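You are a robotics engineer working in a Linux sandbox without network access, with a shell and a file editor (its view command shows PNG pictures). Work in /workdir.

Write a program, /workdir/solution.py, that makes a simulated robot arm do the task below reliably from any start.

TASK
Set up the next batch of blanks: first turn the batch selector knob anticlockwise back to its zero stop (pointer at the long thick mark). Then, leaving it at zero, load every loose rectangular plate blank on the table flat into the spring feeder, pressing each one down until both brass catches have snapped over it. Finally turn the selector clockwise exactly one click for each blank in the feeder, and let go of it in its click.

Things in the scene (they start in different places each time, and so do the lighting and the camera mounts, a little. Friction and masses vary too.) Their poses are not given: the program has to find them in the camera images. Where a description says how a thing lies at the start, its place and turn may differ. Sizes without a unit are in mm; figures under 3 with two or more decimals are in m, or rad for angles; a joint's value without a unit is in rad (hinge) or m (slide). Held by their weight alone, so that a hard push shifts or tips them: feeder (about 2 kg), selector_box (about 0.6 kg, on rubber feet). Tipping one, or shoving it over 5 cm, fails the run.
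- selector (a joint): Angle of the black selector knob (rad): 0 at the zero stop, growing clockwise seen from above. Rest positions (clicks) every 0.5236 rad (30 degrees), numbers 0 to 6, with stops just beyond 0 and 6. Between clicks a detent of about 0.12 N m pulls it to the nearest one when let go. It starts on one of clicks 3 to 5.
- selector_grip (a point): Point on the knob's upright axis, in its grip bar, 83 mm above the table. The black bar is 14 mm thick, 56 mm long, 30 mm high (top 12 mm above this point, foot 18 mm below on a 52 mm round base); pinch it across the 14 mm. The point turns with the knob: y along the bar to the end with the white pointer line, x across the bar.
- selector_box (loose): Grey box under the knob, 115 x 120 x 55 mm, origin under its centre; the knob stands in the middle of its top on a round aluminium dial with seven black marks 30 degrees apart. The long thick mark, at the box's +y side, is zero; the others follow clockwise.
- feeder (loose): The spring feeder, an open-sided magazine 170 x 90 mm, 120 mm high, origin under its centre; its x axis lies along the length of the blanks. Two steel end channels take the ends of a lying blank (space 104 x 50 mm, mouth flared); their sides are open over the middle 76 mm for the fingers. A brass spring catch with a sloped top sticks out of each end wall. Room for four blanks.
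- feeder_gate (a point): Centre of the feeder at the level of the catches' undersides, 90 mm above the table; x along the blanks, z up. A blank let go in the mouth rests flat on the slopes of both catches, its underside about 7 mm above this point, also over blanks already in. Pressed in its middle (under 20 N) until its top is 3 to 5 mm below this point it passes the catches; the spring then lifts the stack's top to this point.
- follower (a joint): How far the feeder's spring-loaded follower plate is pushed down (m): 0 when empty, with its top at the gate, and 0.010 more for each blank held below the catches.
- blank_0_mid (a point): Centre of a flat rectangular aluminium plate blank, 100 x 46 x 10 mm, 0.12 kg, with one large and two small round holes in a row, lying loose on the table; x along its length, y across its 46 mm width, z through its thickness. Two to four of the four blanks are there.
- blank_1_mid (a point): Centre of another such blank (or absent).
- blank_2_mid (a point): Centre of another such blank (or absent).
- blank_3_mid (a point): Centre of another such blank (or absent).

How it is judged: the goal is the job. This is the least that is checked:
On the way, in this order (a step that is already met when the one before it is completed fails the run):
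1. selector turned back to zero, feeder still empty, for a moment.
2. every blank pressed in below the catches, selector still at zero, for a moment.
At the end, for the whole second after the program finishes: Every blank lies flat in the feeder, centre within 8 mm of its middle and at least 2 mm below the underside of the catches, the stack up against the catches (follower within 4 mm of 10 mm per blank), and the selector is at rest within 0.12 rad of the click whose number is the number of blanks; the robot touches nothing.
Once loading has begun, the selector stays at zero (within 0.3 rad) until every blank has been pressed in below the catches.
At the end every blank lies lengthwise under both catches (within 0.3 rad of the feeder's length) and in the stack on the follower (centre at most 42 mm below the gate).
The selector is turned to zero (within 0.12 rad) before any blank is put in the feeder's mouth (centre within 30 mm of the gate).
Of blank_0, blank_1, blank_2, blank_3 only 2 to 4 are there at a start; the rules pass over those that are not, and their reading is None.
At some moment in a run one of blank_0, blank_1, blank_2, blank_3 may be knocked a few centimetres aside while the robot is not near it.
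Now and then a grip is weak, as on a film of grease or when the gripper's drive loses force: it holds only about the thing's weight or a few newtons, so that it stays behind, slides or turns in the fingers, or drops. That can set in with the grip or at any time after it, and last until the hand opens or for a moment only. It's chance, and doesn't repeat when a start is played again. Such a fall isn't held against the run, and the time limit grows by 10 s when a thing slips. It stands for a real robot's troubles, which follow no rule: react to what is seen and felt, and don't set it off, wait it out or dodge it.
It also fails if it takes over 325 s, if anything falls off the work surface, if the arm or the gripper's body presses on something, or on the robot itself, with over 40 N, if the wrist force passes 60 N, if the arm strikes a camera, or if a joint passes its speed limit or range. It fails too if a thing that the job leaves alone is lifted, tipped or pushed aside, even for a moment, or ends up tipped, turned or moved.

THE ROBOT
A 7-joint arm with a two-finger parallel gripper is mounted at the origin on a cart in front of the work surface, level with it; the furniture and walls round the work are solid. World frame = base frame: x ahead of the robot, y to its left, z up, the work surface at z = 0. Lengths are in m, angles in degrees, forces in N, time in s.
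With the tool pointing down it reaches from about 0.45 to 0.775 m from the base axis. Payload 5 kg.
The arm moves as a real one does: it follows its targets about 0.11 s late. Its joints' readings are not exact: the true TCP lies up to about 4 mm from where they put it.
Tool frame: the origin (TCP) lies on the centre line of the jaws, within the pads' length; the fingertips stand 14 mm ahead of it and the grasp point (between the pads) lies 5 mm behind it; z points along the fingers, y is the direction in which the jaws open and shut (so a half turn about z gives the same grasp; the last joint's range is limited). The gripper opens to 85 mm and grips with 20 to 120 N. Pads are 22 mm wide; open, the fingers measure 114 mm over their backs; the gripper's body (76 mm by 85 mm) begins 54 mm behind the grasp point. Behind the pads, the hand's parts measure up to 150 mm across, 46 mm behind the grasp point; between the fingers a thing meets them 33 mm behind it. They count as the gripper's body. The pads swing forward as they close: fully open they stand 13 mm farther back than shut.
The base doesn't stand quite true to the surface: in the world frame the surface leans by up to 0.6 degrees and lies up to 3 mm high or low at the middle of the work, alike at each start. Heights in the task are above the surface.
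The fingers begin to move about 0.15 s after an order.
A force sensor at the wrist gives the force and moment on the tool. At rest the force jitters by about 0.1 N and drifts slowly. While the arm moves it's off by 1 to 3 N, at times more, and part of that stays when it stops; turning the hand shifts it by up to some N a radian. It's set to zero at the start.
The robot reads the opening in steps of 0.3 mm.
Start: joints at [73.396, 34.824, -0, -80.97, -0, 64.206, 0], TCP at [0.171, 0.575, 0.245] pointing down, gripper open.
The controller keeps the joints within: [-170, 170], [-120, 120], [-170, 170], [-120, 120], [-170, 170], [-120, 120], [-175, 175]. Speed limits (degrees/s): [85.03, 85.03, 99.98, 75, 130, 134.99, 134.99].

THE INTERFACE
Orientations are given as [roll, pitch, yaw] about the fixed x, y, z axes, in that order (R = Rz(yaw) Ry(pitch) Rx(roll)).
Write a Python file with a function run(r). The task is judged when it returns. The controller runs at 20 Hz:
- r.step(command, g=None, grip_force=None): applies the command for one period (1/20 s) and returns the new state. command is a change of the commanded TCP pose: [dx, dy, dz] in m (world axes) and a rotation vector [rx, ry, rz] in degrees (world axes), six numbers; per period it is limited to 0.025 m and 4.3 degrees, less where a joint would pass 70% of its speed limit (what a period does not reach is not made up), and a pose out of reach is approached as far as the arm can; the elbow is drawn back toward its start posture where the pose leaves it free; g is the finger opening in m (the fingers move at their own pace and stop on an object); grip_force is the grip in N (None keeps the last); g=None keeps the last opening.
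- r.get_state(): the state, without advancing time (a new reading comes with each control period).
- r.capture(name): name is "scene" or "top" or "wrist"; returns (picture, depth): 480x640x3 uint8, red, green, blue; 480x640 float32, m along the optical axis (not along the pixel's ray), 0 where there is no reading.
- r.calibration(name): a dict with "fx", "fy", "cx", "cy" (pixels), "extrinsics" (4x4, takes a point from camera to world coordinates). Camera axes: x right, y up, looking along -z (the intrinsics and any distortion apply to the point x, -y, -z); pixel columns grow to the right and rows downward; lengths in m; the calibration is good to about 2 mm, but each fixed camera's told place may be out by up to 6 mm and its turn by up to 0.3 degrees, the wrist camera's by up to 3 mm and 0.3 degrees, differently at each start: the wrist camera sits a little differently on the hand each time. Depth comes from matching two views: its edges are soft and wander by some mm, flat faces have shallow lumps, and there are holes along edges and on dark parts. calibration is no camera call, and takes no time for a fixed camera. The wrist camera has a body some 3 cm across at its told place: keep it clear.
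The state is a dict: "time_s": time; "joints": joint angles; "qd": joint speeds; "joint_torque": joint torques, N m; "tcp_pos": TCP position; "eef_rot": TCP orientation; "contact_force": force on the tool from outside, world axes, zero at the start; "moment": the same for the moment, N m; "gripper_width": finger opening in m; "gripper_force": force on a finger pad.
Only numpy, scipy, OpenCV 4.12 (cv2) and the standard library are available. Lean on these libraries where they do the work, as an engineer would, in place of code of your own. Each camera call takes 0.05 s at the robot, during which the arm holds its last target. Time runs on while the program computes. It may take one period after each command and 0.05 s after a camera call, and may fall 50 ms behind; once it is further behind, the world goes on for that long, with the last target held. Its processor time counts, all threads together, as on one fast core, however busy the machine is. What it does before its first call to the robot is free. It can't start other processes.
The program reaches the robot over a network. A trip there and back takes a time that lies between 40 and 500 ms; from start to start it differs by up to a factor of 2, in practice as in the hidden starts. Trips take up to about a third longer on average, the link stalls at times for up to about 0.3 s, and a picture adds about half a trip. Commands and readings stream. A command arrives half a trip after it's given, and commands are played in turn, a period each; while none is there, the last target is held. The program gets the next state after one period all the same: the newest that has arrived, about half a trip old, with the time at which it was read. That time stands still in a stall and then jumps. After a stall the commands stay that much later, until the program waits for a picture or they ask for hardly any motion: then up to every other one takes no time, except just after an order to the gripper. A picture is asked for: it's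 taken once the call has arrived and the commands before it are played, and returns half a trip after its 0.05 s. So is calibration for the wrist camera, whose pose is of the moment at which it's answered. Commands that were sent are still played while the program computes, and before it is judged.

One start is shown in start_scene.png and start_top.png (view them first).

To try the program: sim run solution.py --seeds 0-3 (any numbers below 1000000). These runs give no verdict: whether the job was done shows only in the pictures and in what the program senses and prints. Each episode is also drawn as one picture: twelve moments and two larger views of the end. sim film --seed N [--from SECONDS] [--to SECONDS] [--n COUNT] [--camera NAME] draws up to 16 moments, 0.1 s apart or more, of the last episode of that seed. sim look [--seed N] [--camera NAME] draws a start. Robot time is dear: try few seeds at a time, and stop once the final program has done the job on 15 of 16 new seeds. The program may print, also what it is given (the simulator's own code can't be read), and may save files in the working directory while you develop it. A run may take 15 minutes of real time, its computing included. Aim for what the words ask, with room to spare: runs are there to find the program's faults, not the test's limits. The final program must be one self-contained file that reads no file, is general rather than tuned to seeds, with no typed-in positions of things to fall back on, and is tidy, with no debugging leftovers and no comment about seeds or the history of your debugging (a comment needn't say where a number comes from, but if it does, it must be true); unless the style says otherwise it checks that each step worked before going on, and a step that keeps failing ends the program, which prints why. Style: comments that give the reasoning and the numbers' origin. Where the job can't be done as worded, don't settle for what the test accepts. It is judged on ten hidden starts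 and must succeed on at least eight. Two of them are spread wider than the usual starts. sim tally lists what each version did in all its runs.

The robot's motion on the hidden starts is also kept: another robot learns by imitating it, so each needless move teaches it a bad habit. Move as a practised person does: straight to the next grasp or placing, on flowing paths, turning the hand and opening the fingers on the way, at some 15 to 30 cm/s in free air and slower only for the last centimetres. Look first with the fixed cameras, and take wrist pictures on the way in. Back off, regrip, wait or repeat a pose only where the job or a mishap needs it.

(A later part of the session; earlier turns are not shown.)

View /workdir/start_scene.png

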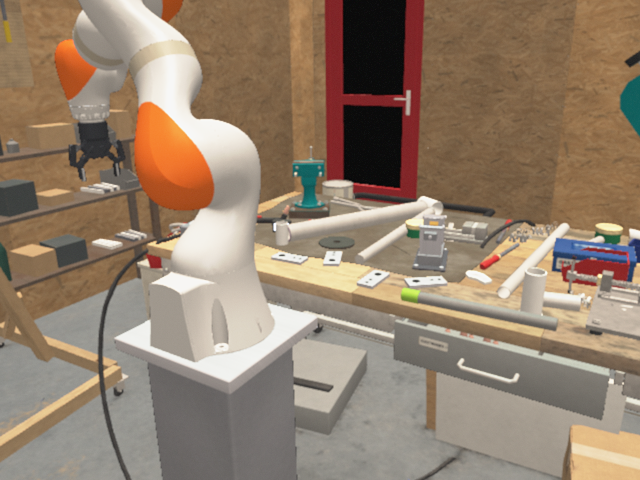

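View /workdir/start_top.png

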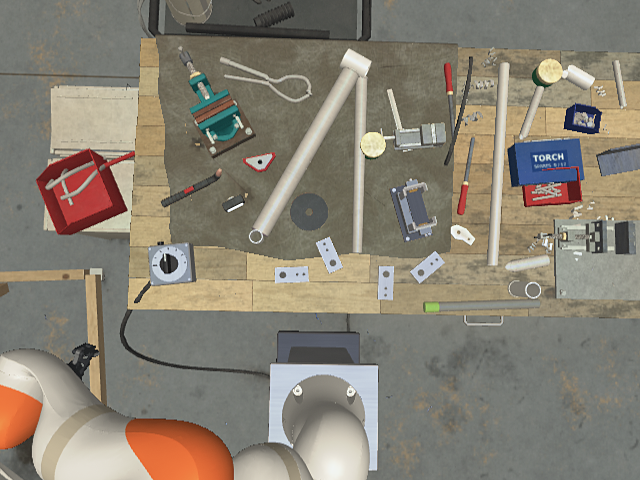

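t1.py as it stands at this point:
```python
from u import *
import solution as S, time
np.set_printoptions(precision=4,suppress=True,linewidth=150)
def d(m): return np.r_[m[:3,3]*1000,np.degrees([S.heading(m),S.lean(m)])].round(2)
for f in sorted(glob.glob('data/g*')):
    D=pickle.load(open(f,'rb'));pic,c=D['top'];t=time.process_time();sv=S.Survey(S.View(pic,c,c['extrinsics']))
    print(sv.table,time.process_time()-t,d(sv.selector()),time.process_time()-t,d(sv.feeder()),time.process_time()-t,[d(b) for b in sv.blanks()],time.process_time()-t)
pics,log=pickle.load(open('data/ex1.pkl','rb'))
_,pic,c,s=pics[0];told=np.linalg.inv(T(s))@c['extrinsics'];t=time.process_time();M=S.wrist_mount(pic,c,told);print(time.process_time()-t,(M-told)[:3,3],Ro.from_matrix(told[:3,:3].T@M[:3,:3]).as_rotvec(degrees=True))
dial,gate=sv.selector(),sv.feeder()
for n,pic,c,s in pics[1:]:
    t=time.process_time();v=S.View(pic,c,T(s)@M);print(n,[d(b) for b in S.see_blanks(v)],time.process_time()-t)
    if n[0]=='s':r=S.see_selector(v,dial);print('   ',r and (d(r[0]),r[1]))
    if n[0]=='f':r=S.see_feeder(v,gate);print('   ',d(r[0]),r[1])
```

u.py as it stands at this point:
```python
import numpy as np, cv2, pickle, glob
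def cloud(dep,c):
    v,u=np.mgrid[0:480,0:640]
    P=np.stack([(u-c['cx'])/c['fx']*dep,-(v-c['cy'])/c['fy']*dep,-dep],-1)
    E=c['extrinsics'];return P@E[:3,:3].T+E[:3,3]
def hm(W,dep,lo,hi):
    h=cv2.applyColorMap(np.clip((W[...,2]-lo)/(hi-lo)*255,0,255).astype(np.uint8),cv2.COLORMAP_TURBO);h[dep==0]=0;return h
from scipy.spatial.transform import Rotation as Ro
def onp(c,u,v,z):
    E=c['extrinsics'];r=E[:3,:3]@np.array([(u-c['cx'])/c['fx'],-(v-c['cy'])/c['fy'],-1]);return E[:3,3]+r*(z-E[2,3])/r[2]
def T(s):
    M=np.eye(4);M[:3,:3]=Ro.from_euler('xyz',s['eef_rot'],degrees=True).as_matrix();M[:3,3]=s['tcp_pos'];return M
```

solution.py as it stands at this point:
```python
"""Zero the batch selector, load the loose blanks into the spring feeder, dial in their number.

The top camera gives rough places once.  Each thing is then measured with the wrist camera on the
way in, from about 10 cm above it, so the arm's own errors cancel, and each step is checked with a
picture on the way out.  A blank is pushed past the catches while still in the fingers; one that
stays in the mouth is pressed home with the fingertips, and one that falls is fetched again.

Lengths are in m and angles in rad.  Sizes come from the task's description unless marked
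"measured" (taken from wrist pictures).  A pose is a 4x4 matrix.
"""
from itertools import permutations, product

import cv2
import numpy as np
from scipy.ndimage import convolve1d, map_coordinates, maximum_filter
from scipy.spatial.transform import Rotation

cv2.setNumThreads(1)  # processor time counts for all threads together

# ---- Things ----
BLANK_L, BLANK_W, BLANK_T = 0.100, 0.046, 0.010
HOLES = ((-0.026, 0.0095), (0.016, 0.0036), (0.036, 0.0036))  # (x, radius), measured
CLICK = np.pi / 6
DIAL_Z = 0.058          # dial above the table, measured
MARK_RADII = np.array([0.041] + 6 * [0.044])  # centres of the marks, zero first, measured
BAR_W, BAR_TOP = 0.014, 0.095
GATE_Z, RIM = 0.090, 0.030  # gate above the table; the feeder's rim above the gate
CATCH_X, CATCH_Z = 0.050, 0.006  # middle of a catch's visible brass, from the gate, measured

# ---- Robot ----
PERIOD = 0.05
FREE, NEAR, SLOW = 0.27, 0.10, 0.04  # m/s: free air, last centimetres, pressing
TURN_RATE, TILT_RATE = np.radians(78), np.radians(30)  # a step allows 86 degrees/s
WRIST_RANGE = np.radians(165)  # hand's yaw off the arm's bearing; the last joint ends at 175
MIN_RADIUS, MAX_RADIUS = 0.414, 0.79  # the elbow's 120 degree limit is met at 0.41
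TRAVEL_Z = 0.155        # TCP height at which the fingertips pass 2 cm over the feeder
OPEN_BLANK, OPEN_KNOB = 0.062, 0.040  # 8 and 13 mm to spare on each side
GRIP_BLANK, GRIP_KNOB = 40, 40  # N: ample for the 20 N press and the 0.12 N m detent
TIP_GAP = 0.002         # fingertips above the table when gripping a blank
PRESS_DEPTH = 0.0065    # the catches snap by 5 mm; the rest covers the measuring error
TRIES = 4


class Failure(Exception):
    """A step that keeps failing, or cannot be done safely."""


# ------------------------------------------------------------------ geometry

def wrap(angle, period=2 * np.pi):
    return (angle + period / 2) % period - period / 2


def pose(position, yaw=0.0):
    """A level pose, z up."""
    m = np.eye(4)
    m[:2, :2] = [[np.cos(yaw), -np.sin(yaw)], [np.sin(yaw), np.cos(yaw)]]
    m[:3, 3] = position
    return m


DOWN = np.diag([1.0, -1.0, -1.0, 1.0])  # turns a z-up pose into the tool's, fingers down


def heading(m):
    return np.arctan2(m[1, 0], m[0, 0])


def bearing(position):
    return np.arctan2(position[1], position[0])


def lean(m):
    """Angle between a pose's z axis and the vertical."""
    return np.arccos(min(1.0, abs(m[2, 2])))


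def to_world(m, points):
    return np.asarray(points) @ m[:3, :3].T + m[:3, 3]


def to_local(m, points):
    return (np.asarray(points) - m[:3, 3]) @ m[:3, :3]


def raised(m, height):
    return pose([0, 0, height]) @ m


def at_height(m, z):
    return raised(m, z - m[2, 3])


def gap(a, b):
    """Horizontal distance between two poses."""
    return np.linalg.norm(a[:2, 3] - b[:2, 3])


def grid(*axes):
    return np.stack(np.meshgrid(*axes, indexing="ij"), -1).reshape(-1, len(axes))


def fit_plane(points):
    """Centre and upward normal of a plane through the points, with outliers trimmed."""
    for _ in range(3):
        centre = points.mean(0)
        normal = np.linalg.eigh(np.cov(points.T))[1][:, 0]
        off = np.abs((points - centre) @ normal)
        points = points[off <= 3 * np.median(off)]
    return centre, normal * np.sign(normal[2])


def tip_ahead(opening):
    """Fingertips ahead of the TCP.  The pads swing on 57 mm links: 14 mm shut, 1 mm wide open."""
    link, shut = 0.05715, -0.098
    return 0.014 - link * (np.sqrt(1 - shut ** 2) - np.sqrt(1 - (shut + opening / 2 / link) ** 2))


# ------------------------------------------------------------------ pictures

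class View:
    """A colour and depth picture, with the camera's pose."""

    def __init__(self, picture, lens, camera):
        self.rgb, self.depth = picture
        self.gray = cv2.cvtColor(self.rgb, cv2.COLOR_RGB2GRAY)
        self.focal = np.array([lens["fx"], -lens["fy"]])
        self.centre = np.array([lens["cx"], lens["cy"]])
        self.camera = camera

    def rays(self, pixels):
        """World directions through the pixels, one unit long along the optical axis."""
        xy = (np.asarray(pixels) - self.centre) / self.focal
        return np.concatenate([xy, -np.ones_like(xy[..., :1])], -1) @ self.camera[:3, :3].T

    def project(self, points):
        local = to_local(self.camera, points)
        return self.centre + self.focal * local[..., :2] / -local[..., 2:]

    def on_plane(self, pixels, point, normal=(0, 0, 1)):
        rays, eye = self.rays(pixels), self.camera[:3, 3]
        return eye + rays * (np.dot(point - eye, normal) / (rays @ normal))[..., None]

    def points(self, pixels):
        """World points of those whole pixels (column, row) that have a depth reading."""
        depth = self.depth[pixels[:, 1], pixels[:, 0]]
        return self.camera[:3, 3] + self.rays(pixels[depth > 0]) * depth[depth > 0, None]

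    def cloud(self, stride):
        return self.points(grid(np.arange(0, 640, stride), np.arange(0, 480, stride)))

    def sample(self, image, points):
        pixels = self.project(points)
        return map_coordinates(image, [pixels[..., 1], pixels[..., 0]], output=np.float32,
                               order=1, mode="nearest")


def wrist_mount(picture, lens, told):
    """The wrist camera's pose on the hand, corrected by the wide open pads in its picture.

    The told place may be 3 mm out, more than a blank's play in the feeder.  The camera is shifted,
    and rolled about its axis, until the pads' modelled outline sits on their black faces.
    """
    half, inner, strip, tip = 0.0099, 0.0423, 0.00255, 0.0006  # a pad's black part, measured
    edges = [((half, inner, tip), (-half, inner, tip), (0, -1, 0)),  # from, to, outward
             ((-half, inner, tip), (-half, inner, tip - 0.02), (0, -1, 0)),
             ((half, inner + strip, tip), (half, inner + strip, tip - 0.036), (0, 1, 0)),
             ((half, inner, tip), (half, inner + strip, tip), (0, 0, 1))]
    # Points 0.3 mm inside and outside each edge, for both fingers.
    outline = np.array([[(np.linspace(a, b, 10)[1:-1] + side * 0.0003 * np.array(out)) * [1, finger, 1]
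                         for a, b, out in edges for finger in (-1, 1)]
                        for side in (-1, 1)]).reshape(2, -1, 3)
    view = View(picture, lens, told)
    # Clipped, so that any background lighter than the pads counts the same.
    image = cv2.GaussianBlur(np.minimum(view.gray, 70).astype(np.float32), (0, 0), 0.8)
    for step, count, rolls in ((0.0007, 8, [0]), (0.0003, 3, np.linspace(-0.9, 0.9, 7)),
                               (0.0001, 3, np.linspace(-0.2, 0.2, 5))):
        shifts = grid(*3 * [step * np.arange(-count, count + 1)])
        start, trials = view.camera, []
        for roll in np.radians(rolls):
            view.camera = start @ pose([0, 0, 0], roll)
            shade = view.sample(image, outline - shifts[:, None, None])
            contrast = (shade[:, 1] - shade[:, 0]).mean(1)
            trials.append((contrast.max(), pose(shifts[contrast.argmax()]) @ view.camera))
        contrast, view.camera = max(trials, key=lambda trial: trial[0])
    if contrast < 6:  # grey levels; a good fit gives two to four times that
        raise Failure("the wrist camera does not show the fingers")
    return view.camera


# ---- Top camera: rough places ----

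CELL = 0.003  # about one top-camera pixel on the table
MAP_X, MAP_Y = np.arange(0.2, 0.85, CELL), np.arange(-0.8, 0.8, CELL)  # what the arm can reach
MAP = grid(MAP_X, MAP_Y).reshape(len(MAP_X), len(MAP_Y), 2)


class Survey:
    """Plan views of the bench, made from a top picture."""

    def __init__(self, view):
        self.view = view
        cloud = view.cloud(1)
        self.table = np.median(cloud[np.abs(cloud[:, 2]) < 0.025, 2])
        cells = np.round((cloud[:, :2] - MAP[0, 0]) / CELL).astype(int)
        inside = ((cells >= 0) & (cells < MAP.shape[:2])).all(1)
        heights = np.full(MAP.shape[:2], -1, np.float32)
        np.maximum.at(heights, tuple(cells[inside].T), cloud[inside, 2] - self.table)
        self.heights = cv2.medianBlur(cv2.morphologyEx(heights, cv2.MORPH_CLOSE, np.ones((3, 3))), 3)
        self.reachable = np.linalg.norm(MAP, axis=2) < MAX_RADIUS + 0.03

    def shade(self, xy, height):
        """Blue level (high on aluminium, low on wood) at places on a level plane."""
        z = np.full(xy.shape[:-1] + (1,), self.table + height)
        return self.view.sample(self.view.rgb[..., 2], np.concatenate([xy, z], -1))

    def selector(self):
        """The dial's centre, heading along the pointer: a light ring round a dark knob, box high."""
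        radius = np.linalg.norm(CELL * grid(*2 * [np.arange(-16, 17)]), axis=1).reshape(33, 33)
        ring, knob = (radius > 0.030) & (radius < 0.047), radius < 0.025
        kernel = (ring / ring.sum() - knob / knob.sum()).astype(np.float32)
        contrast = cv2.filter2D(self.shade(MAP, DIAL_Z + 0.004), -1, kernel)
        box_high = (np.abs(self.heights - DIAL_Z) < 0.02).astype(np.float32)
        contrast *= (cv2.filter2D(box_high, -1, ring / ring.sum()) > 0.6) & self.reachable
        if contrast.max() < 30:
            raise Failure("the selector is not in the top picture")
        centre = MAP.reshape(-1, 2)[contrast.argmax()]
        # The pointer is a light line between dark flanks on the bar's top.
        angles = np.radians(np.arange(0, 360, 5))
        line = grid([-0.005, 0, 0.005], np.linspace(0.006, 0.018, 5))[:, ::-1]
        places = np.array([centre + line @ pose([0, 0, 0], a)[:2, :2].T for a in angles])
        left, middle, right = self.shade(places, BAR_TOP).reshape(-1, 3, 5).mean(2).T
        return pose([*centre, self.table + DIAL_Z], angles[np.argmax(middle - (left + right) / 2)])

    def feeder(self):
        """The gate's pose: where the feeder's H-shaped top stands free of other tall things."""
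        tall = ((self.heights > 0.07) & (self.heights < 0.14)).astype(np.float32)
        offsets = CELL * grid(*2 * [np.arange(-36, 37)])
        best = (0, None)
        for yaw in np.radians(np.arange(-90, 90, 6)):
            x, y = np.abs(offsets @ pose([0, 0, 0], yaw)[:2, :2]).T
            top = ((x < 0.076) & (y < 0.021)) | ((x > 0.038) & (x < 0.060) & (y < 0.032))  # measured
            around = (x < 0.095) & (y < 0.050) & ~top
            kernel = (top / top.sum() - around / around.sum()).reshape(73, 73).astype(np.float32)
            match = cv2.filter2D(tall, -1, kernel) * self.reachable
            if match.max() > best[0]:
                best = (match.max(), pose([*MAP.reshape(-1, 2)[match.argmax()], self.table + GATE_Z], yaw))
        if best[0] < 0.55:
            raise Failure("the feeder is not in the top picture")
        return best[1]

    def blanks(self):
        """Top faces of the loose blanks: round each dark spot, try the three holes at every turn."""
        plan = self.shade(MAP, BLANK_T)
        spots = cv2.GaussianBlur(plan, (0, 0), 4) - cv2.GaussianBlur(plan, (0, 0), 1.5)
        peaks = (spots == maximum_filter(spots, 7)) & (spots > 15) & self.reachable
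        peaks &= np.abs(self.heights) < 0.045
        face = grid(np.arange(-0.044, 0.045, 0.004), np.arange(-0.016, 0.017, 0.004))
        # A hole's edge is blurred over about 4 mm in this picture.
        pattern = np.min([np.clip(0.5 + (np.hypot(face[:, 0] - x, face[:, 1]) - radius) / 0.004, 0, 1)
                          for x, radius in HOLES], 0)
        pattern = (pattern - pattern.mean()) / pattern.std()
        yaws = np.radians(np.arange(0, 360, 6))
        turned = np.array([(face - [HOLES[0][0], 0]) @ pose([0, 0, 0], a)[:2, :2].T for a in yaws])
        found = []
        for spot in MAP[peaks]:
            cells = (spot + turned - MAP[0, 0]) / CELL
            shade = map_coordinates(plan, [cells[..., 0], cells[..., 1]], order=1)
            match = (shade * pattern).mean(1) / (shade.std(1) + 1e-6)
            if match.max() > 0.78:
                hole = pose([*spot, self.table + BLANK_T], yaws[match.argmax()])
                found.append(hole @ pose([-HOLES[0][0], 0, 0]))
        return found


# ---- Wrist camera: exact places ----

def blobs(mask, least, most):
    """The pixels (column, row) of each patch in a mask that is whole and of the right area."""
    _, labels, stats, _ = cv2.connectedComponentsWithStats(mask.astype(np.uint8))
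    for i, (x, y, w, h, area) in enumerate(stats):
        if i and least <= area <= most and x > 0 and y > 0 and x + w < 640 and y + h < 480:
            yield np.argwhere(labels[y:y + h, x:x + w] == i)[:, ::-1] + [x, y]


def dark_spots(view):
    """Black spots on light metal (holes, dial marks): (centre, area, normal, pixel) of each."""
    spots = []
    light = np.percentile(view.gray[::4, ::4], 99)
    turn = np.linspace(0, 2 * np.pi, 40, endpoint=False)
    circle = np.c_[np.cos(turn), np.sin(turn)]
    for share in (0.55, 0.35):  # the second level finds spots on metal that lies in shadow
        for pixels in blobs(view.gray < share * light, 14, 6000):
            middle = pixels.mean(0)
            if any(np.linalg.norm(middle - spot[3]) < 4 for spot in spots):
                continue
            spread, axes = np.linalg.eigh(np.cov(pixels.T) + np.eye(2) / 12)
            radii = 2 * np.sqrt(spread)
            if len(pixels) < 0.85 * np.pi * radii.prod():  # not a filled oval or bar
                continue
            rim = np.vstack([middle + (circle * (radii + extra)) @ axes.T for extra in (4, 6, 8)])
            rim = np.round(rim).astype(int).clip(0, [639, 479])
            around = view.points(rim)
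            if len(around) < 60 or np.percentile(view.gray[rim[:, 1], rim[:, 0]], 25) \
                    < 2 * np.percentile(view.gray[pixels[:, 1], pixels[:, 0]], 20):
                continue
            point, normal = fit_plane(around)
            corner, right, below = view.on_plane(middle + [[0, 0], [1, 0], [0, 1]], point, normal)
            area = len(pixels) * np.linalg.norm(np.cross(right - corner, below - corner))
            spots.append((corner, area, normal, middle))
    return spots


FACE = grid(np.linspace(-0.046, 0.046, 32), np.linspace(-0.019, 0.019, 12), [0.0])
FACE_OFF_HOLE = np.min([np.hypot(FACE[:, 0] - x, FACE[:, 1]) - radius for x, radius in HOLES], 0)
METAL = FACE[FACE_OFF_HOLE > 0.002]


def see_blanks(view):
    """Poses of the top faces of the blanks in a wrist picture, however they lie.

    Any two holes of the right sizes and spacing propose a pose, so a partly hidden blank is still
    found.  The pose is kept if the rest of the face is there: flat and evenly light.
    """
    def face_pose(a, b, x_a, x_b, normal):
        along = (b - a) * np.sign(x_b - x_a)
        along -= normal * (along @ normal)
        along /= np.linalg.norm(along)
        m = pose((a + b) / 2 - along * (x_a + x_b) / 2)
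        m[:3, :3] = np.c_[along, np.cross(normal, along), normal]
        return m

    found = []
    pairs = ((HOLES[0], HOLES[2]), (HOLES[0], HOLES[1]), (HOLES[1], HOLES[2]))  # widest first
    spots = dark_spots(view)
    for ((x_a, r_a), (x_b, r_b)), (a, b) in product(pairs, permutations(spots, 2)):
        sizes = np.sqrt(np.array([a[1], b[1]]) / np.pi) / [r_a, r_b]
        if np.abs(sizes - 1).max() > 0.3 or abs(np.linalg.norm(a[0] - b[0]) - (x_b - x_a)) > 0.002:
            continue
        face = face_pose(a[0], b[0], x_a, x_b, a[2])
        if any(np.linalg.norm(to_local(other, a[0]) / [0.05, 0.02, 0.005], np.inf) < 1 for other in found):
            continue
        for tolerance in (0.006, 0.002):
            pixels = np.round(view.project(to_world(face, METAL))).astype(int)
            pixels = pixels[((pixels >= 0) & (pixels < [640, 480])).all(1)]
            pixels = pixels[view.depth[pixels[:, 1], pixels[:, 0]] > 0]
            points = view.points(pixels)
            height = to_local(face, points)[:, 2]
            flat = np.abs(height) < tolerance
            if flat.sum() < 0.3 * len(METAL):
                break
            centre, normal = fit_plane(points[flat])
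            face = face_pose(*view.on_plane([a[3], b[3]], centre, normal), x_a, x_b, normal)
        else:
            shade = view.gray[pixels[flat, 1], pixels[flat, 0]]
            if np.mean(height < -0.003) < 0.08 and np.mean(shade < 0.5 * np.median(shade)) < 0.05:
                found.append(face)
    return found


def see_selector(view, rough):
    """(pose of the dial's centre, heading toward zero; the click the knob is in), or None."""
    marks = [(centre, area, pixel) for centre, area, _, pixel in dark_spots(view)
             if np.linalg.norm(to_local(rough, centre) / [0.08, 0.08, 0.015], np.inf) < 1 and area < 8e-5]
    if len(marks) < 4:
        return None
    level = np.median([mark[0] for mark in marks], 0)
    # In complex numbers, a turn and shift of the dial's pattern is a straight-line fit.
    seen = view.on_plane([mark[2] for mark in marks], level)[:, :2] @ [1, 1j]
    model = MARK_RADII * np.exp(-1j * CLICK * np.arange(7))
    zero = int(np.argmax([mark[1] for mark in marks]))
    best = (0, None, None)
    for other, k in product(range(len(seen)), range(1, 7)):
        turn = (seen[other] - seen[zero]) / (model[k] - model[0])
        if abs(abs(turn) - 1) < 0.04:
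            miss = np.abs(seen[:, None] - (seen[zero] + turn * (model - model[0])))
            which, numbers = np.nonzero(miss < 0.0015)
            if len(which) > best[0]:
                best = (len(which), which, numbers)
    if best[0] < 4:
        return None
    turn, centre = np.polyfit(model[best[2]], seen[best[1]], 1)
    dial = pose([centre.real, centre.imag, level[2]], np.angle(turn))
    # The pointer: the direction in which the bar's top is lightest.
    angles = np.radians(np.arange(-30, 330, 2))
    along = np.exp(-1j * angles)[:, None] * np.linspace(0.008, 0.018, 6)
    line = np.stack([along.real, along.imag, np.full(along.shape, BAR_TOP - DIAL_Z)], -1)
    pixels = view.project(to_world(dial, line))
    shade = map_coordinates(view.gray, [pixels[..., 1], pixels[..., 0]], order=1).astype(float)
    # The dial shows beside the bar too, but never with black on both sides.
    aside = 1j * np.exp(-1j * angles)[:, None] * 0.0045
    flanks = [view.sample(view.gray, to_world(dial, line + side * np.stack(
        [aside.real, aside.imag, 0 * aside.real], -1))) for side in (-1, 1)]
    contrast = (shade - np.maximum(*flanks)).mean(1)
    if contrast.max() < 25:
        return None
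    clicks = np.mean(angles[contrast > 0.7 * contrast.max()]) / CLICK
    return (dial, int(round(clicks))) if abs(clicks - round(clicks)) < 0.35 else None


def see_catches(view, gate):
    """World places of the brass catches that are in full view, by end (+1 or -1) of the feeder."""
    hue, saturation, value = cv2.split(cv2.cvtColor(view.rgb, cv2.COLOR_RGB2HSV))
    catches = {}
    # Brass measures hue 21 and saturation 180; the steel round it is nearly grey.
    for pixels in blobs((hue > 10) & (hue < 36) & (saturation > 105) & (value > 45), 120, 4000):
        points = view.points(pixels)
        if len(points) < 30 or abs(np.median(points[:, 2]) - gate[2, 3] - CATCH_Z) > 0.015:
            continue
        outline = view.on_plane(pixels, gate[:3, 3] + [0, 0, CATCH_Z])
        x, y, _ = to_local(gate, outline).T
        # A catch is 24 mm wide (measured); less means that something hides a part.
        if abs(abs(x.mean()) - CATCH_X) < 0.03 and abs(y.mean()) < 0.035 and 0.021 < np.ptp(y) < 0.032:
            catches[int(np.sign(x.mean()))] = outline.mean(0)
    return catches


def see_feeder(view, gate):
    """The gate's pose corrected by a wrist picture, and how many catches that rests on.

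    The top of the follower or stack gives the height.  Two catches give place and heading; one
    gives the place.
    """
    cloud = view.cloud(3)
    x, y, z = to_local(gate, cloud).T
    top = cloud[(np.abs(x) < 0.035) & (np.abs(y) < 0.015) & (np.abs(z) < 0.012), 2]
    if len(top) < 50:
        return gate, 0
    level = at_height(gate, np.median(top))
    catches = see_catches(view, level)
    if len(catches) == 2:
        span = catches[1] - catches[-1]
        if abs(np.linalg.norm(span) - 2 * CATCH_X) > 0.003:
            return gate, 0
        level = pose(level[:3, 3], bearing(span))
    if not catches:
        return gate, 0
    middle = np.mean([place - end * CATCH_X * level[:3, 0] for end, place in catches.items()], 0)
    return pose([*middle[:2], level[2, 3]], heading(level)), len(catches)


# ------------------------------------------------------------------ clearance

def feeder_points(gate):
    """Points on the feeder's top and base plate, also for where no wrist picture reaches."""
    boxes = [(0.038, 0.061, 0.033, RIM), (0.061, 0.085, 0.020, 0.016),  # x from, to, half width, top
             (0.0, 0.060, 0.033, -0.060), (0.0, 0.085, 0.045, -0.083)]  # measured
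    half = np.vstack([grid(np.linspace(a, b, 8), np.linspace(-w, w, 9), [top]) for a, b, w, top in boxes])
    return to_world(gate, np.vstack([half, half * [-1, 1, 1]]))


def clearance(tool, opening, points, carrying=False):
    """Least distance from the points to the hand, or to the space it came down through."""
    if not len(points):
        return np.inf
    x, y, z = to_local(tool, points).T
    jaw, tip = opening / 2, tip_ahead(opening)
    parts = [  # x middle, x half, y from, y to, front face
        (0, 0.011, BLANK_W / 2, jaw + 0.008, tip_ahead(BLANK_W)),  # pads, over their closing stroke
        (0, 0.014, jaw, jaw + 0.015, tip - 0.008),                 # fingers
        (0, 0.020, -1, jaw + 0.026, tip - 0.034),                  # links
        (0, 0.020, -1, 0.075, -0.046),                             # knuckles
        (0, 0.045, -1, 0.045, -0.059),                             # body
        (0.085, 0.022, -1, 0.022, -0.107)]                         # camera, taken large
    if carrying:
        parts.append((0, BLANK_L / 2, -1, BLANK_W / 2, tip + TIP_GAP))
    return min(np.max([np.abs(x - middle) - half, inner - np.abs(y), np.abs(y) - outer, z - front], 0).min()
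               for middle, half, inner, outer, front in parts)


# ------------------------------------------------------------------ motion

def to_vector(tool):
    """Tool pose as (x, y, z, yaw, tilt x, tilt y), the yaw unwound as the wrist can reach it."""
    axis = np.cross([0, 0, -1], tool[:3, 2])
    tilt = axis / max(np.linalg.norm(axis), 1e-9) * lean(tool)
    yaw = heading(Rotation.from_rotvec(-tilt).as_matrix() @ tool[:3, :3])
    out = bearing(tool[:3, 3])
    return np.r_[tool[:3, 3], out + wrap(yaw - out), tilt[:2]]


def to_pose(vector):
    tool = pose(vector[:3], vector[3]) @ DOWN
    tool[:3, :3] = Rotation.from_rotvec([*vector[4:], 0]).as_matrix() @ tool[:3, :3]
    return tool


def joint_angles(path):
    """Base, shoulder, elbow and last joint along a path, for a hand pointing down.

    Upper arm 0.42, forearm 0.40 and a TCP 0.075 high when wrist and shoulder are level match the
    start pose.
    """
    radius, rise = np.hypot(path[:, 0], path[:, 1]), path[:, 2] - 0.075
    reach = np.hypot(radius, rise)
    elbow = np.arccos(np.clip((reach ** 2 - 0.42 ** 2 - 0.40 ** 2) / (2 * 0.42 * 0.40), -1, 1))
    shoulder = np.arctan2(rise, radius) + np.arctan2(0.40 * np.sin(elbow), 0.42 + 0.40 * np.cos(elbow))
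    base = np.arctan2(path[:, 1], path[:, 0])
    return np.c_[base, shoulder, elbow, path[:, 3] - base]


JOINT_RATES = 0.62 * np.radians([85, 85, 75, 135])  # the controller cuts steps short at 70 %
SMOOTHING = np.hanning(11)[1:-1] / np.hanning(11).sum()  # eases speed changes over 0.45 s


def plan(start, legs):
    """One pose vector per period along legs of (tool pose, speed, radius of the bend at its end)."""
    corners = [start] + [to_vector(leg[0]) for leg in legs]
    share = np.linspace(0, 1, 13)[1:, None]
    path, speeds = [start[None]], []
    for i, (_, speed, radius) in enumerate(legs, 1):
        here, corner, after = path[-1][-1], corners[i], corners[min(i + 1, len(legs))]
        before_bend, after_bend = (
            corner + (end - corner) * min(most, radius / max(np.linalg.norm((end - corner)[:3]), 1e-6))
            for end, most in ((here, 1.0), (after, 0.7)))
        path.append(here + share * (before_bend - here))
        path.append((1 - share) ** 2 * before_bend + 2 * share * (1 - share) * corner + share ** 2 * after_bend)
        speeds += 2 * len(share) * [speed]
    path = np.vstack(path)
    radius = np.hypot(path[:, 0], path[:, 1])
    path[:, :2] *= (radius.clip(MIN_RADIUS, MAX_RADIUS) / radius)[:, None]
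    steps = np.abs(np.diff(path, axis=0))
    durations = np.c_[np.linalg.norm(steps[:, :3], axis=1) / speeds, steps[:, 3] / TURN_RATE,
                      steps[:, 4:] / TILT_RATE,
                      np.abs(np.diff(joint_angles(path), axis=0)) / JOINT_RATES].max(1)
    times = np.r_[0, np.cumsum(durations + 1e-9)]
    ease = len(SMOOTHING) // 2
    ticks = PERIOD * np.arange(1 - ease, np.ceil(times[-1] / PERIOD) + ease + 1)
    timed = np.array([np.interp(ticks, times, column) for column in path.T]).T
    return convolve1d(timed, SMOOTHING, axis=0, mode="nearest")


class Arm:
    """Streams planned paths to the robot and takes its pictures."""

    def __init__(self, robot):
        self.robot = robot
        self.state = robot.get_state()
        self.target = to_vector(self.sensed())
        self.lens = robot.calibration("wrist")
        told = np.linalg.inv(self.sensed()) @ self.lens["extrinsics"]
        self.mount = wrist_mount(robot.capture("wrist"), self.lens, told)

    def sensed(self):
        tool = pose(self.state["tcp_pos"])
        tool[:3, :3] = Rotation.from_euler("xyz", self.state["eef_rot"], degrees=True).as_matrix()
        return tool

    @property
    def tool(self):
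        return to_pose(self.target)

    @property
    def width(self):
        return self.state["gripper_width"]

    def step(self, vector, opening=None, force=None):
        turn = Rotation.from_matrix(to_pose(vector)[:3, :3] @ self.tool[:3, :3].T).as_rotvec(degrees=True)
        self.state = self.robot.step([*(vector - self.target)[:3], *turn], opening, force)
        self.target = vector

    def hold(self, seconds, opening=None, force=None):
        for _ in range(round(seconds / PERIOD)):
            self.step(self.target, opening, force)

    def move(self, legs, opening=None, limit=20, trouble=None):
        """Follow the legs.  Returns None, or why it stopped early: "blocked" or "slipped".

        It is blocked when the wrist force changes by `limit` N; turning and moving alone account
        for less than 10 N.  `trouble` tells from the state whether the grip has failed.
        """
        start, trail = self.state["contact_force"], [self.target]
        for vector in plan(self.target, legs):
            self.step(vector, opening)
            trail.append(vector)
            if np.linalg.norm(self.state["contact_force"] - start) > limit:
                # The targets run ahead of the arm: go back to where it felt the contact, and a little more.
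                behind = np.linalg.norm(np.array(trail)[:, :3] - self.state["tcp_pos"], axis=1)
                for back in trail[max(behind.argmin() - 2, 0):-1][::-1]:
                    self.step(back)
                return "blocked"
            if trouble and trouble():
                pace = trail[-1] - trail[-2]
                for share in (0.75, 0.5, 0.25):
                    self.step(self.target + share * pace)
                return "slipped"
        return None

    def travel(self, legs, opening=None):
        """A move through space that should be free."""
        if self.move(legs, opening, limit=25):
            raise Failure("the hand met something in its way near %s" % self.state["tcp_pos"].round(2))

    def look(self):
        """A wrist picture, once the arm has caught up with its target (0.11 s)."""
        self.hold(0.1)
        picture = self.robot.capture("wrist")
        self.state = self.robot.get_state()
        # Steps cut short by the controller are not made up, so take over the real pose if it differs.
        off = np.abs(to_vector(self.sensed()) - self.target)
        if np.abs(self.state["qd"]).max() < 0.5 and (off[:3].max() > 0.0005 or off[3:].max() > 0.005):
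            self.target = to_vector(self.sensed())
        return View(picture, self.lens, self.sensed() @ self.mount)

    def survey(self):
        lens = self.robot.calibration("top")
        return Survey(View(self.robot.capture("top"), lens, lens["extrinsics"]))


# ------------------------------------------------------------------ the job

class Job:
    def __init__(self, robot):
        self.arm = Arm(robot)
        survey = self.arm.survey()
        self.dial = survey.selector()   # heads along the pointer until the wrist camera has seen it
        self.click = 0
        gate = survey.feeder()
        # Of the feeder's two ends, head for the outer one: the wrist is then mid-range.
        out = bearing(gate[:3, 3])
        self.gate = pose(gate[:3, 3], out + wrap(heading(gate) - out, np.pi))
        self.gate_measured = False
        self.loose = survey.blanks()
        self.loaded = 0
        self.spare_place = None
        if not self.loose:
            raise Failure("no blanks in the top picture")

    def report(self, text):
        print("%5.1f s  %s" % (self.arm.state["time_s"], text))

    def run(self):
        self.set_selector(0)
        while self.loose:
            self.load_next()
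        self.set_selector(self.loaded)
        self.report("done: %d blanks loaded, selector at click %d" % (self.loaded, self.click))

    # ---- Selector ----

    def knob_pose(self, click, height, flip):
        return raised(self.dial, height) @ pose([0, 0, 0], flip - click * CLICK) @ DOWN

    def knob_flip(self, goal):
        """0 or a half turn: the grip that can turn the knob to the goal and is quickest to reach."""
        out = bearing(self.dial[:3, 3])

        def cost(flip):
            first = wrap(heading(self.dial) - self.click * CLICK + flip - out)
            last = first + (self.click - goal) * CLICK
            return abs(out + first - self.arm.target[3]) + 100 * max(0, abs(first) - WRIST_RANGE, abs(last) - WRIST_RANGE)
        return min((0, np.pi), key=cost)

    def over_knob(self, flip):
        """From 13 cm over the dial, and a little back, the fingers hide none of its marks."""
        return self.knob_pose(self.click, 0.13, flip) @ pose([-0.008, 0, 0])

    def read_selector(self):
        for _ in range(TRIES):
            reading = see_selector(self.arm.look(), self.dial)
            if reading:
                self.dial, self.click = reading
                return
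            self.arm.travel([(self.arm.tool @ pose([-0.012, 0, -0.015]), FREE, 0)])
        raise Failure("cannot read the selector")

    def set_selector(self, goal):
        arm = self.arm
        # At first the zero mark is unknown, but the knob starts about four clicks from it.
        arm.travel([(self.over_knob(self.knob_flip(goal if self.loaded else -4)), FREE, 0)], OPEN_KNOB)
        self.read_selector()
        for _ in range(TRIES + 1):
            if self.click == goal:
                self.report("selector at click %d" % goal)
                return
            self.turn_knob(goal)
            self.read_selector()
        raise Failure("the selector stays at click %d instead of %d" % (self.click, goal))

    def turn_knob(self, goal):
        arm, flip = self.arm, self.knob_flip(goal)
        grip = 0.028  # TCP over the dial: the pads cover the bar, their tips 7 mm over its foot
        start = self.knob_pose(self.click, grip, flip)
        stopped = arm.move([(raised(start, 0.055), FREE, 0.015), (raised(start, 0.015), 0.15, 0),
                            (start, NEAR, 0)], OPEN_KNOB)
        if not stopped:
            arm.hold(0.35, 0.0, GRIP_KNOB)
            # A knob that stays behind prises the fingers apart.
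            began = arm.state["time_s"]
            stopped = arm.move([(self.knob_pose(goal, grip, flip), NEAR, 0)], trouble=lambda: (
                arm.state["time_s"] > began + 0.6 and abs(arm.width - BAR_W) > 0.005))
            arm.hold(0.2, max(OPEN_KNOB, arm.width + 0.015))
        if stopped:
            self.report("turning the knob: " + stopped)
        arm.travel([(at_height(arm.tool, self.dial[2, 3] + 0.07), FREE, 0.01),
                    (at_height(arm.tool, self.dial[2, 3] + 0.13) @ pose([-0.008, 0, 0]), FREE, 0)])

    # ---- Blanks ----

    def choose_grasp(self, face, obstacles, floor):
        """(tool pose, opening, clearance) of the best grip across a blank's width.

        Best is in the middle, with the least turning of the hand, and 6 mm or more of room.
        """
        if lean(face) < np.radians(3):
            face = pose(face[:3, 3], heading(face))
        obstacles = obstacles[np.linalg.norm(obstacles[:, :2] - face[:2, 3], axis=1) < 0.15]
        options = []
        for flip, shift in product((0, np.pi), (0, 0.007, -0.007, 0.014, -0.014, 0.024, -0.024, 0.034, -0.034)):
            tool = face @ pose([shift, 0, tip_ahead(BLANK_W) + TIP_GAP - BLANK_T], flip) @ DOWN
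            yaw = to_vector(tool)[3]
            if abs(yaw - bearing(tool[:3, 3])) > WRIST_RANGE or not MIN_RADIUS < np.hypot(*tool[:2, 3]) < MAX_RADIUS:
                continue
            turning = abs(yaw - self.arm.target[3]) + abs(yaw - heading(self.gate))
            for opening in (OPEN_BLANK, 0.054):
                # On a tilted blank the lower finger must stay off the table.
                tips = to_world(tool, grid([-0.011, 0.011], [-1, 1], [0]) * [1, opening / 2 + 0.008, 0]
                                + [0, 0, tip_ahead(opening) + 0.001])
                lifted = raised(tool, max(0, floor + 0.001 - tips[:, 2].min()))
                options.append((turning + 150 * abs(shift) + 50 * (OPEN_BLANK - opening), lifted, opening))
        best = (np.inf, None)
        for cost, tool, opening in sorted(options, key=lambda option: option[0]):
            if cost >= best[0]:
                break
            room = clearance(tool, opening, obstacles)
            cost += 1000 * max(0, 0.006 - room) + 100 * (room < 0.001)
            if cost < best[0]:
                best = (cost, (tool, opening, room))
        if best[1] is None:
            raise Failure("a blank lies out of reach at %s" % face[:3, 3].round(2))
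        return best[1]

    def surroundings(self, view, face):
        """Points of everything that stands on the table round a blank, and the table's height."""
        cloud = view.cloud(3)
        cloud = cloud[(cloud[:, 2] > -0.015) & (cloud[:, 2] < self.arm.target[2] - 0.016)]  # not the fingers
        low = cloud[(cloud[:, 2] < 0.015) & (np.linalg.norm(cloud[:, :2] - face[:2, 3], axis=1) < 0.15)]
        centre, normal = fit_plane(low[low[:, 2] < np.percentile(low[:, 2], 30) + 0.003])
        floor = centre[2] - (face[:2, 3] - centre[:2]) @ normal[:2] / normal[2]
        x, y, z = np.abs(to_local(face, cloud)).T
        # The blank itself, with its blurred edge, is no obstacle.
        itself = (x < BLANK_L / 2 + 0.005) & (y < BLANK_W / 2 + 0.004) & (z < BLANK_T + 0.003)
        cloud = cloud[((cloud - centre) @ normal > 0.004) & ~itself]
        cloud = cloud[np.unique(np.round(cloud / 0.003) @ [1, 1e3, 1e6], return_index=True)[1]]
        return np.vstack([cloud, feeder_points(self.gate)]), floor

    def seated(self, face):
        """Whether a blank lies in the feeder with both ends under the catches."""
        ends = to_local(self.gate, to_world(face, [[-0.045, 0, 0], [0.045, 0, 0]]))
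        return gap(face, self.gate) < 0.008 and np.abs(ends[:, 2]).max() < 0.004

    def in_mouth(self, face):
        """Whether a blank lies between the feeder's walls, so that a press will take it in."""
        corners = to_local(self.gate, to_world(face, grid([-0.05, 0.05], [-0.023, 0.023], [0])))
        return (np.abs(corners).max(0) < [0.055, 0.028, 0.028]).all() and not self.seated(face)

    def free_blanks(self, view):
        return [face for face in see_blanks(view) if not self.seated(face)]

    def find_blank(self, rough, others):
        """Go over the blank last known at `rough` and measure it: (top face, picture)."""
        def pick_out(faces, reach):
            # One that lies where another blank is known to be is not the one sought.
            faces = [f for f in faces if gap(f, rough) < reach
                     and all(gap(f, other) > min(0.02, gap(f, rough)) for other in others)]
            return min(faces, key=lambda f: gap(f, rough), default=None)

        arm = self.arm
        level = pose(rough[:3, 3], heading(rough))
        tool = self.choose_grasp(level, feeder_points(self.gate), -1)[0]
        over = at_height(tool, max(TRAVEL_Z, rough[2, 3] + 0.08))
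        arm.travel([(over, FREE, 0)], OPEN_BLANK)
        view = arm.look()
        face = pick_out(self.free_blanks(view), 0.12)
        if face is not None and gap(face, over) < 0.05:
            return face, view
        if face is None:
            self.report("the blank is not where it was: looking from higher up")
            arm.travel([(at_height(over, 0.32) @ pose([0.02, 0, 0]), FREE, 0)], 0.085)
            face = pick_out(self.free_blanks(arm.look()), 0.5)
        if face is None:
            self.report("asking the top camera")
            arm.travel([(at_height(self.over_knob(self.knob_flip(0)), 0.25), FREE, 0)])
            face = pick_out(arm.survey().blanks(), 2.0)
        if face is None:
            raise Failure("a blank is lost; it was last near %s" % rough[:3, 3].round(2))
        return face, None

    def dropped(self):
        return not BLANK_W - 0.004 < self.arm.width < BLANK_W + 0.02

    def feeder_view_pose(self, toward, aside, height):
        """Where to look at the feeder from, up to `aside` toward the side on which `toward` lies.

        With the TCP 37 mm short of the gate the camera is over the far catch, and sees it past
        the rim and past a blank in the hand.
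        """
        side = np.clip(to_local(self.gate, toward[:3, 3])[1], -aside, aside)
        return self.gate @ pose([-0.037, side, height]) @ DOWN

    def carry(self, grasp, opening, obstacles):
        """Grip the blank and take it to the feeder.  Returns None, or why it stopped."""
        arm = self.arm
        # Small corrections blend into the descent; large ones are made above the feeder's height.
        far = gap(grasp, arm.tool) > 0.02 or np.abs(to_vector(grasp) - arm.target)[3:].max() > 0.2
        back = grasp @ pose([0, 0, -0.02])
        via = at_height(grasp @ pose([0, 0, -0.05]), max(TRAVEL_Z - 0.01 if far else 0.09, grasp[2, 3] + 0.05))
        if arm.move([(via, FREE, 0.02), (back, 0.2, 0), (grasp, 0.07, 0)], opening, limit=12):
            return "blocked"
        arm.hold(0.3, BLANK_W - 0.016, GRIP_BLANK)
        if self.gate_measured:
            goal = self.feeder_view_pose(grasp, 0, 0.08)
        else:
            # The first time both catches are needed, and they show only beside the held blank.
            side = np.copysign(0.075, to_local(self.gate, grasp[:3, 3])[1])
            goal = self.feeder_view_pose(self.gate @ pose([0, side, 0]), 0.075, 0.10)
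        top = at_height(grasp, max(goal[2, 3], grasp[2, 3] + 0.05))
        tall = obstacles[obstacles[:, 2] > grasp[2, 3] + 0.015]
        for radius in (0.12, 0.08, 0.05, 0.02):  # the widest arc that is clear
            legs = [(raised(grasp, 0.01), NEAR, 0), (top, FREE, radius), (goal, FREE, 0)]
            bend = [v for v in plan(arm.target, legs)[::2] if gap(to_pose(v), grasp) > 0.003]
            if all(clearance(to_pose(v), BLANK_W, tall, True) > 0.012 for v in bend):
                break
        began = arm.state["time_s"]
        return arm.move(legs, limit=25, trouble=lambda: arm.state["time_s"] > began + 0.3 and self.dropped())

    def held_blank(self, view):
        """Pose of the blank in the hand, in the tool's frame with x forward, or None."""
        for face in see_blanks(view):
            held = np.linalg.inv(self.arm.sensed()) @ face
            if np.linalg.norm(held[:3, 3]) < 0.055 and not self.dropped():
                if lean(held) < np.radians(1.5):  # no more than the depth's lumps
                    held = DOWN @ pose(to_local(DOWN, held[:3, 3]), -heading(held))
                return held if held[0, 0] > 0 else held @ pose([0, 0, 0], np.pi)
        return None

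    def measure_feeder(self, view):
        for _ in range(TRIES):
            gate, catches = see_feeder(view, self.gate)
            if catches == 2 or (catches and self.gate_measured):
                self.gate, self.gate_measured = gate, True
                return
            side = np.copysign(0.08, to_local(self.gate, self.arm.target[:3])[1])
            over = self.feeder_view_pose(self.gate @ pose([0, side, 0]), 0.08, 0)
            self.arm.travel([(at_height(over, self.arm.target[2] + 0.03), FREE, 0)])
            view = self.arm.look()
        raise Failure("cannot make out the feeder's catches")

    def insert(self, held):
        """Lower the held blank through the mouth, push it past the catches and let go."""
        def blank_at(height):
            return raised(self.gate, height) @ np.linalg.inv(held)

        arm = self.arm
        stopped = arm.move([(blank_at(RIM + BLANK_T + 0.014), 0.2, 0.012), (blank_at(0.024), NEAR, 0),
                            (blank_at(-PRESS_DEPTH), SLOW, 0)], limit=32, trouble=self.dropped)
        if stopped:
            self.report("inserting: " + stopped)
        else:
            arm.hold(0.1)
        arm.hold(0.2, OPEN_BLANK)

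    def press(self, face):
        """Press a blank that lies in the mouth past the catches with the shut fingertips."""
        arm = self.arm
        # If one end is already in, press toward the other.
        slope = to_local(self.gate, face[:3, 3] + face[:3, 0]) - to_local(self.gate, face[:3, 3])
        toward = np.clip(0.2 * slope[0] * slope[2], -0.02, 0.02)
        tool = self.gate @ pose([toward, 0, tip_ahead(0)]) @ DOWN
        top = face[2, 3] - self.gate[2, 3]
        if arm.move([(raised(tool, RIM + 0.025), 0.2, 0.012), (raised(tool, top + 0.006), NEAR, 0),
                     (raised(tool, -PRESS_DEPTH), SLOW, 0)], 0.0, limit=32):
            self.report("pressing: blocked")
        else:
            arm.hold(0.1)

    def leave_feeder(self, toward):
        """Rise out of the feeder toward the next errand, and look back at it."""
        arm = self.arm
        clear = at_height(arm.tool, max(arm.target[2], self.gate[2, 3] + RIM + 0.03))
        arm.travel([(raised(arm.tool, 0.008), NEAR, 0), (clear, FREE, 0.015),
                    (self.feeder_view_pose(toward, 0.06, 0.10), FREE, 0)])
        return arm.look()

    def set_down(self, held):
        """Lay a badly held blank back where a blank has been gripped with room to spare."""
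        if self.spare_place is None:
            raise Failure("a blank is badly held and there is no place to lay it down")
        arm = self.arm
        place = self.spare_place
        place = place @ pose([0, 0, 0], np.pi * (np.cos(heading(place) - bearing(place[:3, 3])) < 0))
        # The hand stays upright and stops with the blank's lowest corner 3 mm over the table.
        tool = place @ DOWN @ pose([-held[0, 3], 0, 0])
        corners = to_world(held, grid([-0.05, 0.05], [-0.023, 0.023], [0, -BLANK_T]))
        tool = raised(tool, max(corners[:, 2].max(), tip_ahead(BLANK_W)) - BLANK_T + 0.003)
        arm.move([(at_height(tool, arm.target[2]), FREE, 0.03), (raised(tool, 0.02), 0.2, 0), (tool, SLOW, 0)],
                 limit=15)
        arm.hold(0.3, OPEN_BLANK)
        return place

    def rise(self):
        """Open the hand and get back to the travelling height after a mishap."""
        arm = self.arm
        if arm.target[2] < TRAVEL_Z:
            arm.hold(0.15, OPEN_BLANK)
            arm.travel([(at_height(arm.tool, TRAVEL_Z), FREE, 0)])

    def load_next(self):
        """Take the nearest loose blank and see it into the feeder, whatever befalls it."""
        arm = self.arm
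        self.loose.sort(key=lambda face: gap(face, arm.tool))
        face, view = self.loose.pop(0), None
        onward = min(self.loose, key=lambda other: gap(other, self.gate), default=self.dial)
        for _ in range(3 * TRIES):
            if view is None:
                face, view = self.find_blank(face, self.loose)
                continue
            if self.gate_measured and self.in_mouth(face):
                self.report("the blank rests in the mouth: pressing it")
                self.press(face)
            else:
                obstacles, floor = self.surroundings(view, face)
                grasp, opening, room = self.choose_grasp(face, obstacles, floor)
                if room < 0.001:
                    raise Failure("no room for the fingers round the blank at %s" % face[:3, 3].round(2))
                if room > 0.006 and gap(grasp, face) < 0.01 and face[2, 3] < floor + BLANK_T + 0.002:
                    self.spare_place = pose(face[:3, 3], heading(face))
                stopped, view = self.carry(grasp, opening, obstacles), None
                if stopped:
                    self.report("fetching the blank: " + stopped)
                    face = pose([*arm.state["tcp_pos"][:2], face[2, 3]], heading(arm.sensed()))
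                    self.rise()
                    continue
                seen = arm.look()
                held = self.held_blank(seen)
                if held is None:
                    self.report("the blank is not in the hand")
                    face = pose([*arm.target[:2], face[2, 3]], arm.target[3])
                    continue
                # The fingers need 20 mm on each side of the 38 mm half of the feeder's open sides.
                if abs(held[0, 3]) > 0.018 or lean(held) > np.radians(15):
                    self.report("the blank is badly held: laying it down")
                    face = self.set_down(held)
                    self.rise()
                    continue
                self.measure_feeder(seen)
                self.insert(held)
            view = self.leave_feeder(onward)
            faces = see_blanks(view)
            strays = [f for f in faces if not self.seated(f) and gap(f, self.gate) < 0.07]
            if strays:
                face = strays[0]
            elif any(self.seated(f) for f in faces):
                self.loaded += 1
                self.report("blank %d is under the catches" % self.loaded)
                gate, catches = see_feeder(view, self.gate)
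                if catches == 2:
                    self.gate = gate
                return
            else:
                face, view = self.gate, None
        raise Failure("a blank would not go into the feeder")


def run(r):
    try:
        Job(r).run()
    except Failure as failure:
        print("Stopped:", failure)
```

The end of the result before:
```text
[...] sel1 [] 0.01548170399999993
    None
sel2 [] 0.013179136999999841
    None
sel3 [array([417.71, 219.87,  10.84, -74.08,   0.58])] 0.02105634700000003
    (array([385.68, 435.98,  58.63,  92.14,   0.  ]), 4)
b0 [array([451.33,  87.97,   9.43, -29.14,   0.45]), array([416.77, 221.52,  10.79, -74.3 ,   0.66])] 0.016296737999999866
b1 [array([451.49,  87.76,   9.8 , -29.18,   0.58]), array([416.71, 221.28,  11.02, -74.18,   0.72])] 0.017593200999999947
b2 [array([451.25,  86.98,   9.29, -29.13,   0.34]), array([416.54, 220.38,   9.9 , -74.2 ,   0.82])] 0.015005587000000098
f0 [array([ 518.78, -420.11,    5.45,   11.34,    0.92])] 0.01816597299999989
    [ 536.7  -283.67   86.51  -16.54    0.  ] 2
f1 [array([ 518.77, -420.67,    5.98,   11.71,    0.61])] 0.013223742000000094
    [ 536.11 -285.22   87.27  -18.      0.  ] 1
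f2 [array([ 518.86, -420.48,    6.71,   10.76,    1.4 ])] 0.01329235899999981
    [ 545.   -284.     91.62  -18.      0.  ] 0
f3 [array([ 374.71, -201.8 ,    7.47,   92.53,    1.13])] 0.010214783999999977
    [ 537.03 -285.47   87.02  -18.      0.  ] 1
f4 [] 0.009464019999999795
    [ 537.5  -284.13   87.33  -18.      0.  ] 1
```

```bash
cd /workdir; python3 - <<'E'
s=open('solution.py').read()
old=s[s.index("            around = view.points(rim)\n"):s.index("            point, normal = fit_plane(around)")]
new='''            black = np.percentile(view.gray[pixels[:, 1], pixels[:, 0]], 20)
            around = view.points(rim[view.gray[rim[:, 1], rim[:, 0]] > max(share * light, 1.5 * black)])
            if len(around) < 0.55 * len(rim):
                continue
            # Depth smears toward a finger in front; such points lie far from the rest.
            off = np.linalg.norm(around - np.median(around, 0), axis=1)
            around = around[off < 1.6 * np.median(off)]
'''
s=s.replace(old,new)
open('solution.py','w').write(s)
E
cat >> t1.py <<'E'
for k in (2,8):
    n,pic,c,s=pics[k];v=S.View(pic,c,T(s)@M)
    for a in S.dark_spots(v): print(n,a[0],round(a[1]*1e6,1),a[2],a[3])
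E
python3 t1.py | tail -n +4
cat > t2.py <<'E'
from u import *
import solution as S, re
D=pickle.load(open(sorted(glob.glob('data/g*'))[1],'rb'));pic,c=D['top']
src=open('solution.py').read().replace("if match.max() > 0.78:","SC.append(match.max())\n            if match.max() > 0.78:");ns={'SC':[]};exec(src,ns)
for f in sorted(glob.glob('looks/top*')):
    ns['SC'].clear();sv=ns['Survey'](ns['View']((cv2.imread(f)[...,::-1].copy(),pic[1]),c,c['extrinsics']));sv.heights[:]=0
    sv.blanks();print(f[-6:-4],len(ns['SC']),np.sort(ns['SC'])[::-1][:6].round(2))
E
python3 t2.py
```

```text
sel0 [array([417.53, 220.53,  10.14, -74.19,   1.37])] 0.026714206999999934
    (array([385.55, 436.66,  59.03,  92.2 ,   0.  ]), 4)
sel1 [] 0.01069058200000006
    (array([386.  , 437.35,  59.16,  92.17,   0.  ]), 4)
sel2 [] 0.009049673999999897
    None
sel3 [array([417.71, 219.87,  10.84, -74.08,   0.58])] 0.012459352999999673
    (array([385.68, 435.98,  58.63,  92.14,   0.  ]), 4)
b0 [array([451.33,  87.97,   9.43, -29.14,   0.45]), array([416.77, 221.52,  10.79, -74.3 ,   0.66])] 0.010742496999999851
b1 [array([451.49,  87.76,   9.8 , -29.18,   0.58]), array([416.71, 221.28,  11.02, -74.18,   0.72])] 0.010889601999999776
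b2 [array([451.25,  86.98,   9.29, -29.13,   0.34]), array([416.54, 220.38,   9.9 , -74.2 ,   0.82])] 0.01012561000000023
f0 [array([ 518.78, -420.11,    5.45,   11.34,    0.92]), array([ 373.81, -201.53,    8.03,   93.  ,    0.87])] 0.014362773000000217
    [ 536.7  -283.67   86.51  -16.54    0.  ] 2
f1 [array([ 518.77, -420.67,    5.98,   11.71,    0.61])] 0.008788636999999877
    [ 536.11 -285.22   87.27  -18.      0.  ] 1
f2 [array([ 518.86, -420.48,    6.71,   10.76,    1.4 ])] 0.009287329000000177
    [ 545.   -284.     91.62  -18.      0.  ] 0
f3 [array([ 374.71, -201.8 ,    7.47,   92.53,    1.13])] 0.007821573999999831
    [ 537.03 -285.47   87.02  -18.      0.  ] 1
f4 [] 0.007357357999999703
    [ 537.5  -284.13   87.33  -18.      0.  ] 1
sel1 [0.4252 0.4166 0.059 ] 9.6 [0.059  0.0623 0.9963] [293.3548 201.5484]
sel1 [0.4095 0.4    0.0587] 8.6 [ 0.0275 -0.0164  0.9995] [335.1786 203.5   ]
sel1 [0.4303 0.4389 0.0592] 11.1 [0.064  0.0155 0.9978] [256.9429 220.0571]
sel1 [0.3876 0.3932 0.0585] 11.4 [-0.0504 -0.1001  0.9937] [369.8857 224.9429]
sel1 [0.4234 0.4608 0.0593] 11.1 [-0.0031  0.05    0.9987] [236.7188 253.0312]
sel1 [0.4068 0.4764 0.0596] 11.4 [-0.0241  0.0651  0.9976] [236.8667 290.1   ]
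sel1 [0.3846 0.4786 0.0596] 46.0 [-0.0268  0.0317  0.9991] [260.1826 318.4696]
sel1 [-0.1142  0.181  -0.6988] 4474.8 [-0.0886  0.9767  0.1957] [564.4539 229.2628]
f0 [ 0.5541 -0.4133  0.005 ] 41.2 [-0.0556 -0.0044  0.9984] [625.3288 198.0822]
f0 [ 0.5345 -0.4171  0.0053] 41.2 [-0.0006  0.0196  0.9998] [618.1268 224.0141]
f0 [ 0.4933 -0.425   0.0057] 294.6 [-0.0042 -0.0153  0.9999] [603.6614 275.6345]
f0 [ 0.4709 -0.2473  0.0932] 193.2 [-0.6792  0.6316  0.3739] [390.4733 292.1221]
f0 [ 0.3729 -0.1855  0.0081] 38.5 [ 0.0457 -0.0163  0.9988] [266.3519 335.1852]
f0 [ 0.3752 -0.2275  0.0079] 291.6 [-0.0026  0.0006  1.    ] [317.4807 345.0308]
f0 [ 0.5446 -0.263   0.0866] 1594.8 [-0.2743 -0.9248  0.2637] [456.2786 179.2043]
20 114 [0.95 0.93 0.93 0.92 0.69 0.68]
21 153 [0.96 0.91 0.87 0.69 0.66 0.65]
22 185 [0.96 0.96 0.93 0.89 0.67 0.67]
23 136 [0.96 0.9  0.65 0.61 0.61 0.61]
24 152 [0.97 0.92 0.92 0.67 0.66 0.64]
25 130 [0.96 0.95 0.7  0.68 0.66 0.63]
26 166 [0.96 0.94 0.9  0.69 0.68 0.68]
27 165 [0.98 0.96 0.93 0.93 0.68 0.68]
28 149 [0.96 0.93 0.93 0.93 0.68 0.67]
29 169 [0.98 0.93 0.91 0.65 0.62 0.61]
30 158 [0.96 0.95 0.92 0.7  0.68 0.67]
31 164 [0.96 0.95 0.94 0.92 0.69 0.66]
32 153 [0.94 0.92 0.68 0.67 0.66 0.61]
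33 141 [0.95 0.9  0.71 0.66 0.66 0.6 ]
34 145 [0.99 0.96 0.93 0.67 0.67 0.67]
35 146 [0.95 0.94 0.67 0.64 0.61 0.6 ]
36 146 [0.99 0.88 0.69 0.69 0.65 0.65]
37 178 [0.97 0.96 0.94 0.91 0.68 0.65]
38 138 [0.97 0.95 0.67 0.66 0.65 0.63]
39 162 [0.96 0.96 0.71 0.68 0.63 0.62]
40 133 [0.98 0.95 0.91 0.69 0.66 0.64]
41 130 [0.98 0.94 0.93 0.67 0.65 0.65]
42 155 [0.97 0.96 0.96 0.68 0.64 0.62]
43 153 [0.98 0.95 0.68 0.68 0.6  0.6 ]
44 124 [0.95 0.9  0.69 0.67 0.67 0.64]
45 133 [0.96 0.96 0.94 0.69 0.66 0.66]
46 154 [0.95 0.94 0.69 0.68 0.65 0.65]
47 151 [0.97 0.93 0.92 0.9  0.65 0.65]
48 170 [0.97 0.92 0.69 0.67 0.66 0.66]
49 185 [0.96 0.95 0.93 0.89 0.67 0.65]
50 161 [0.98 0.95 0.95 0.94 0.67 0.66]
51 172 [0.96 0.93 0.93 0.68 0.63 0.61]
52 138 [0.99 0.9  0.63 0.6  0.6  0.6 ]
53 143 [0.96 0.92 0.7  0.69 0.66 0.64]
54 126 [0.96 0.91 0.68 0.67 0.62 0.62]
55 154 [0.95 0.93 0.93 0.69 0.64 0.63]
56 136 [0.97 0.95 0.94 0.93 0.69 0.69]
57 167 [0.96 0.96 0.95 0.89 0.7  0.68]
58 125 [0.97 0.9  0.7  0.68 0.65 0.61]
59 167 [0.95 0.94 0.68 0.64 0.62 0.62]
```

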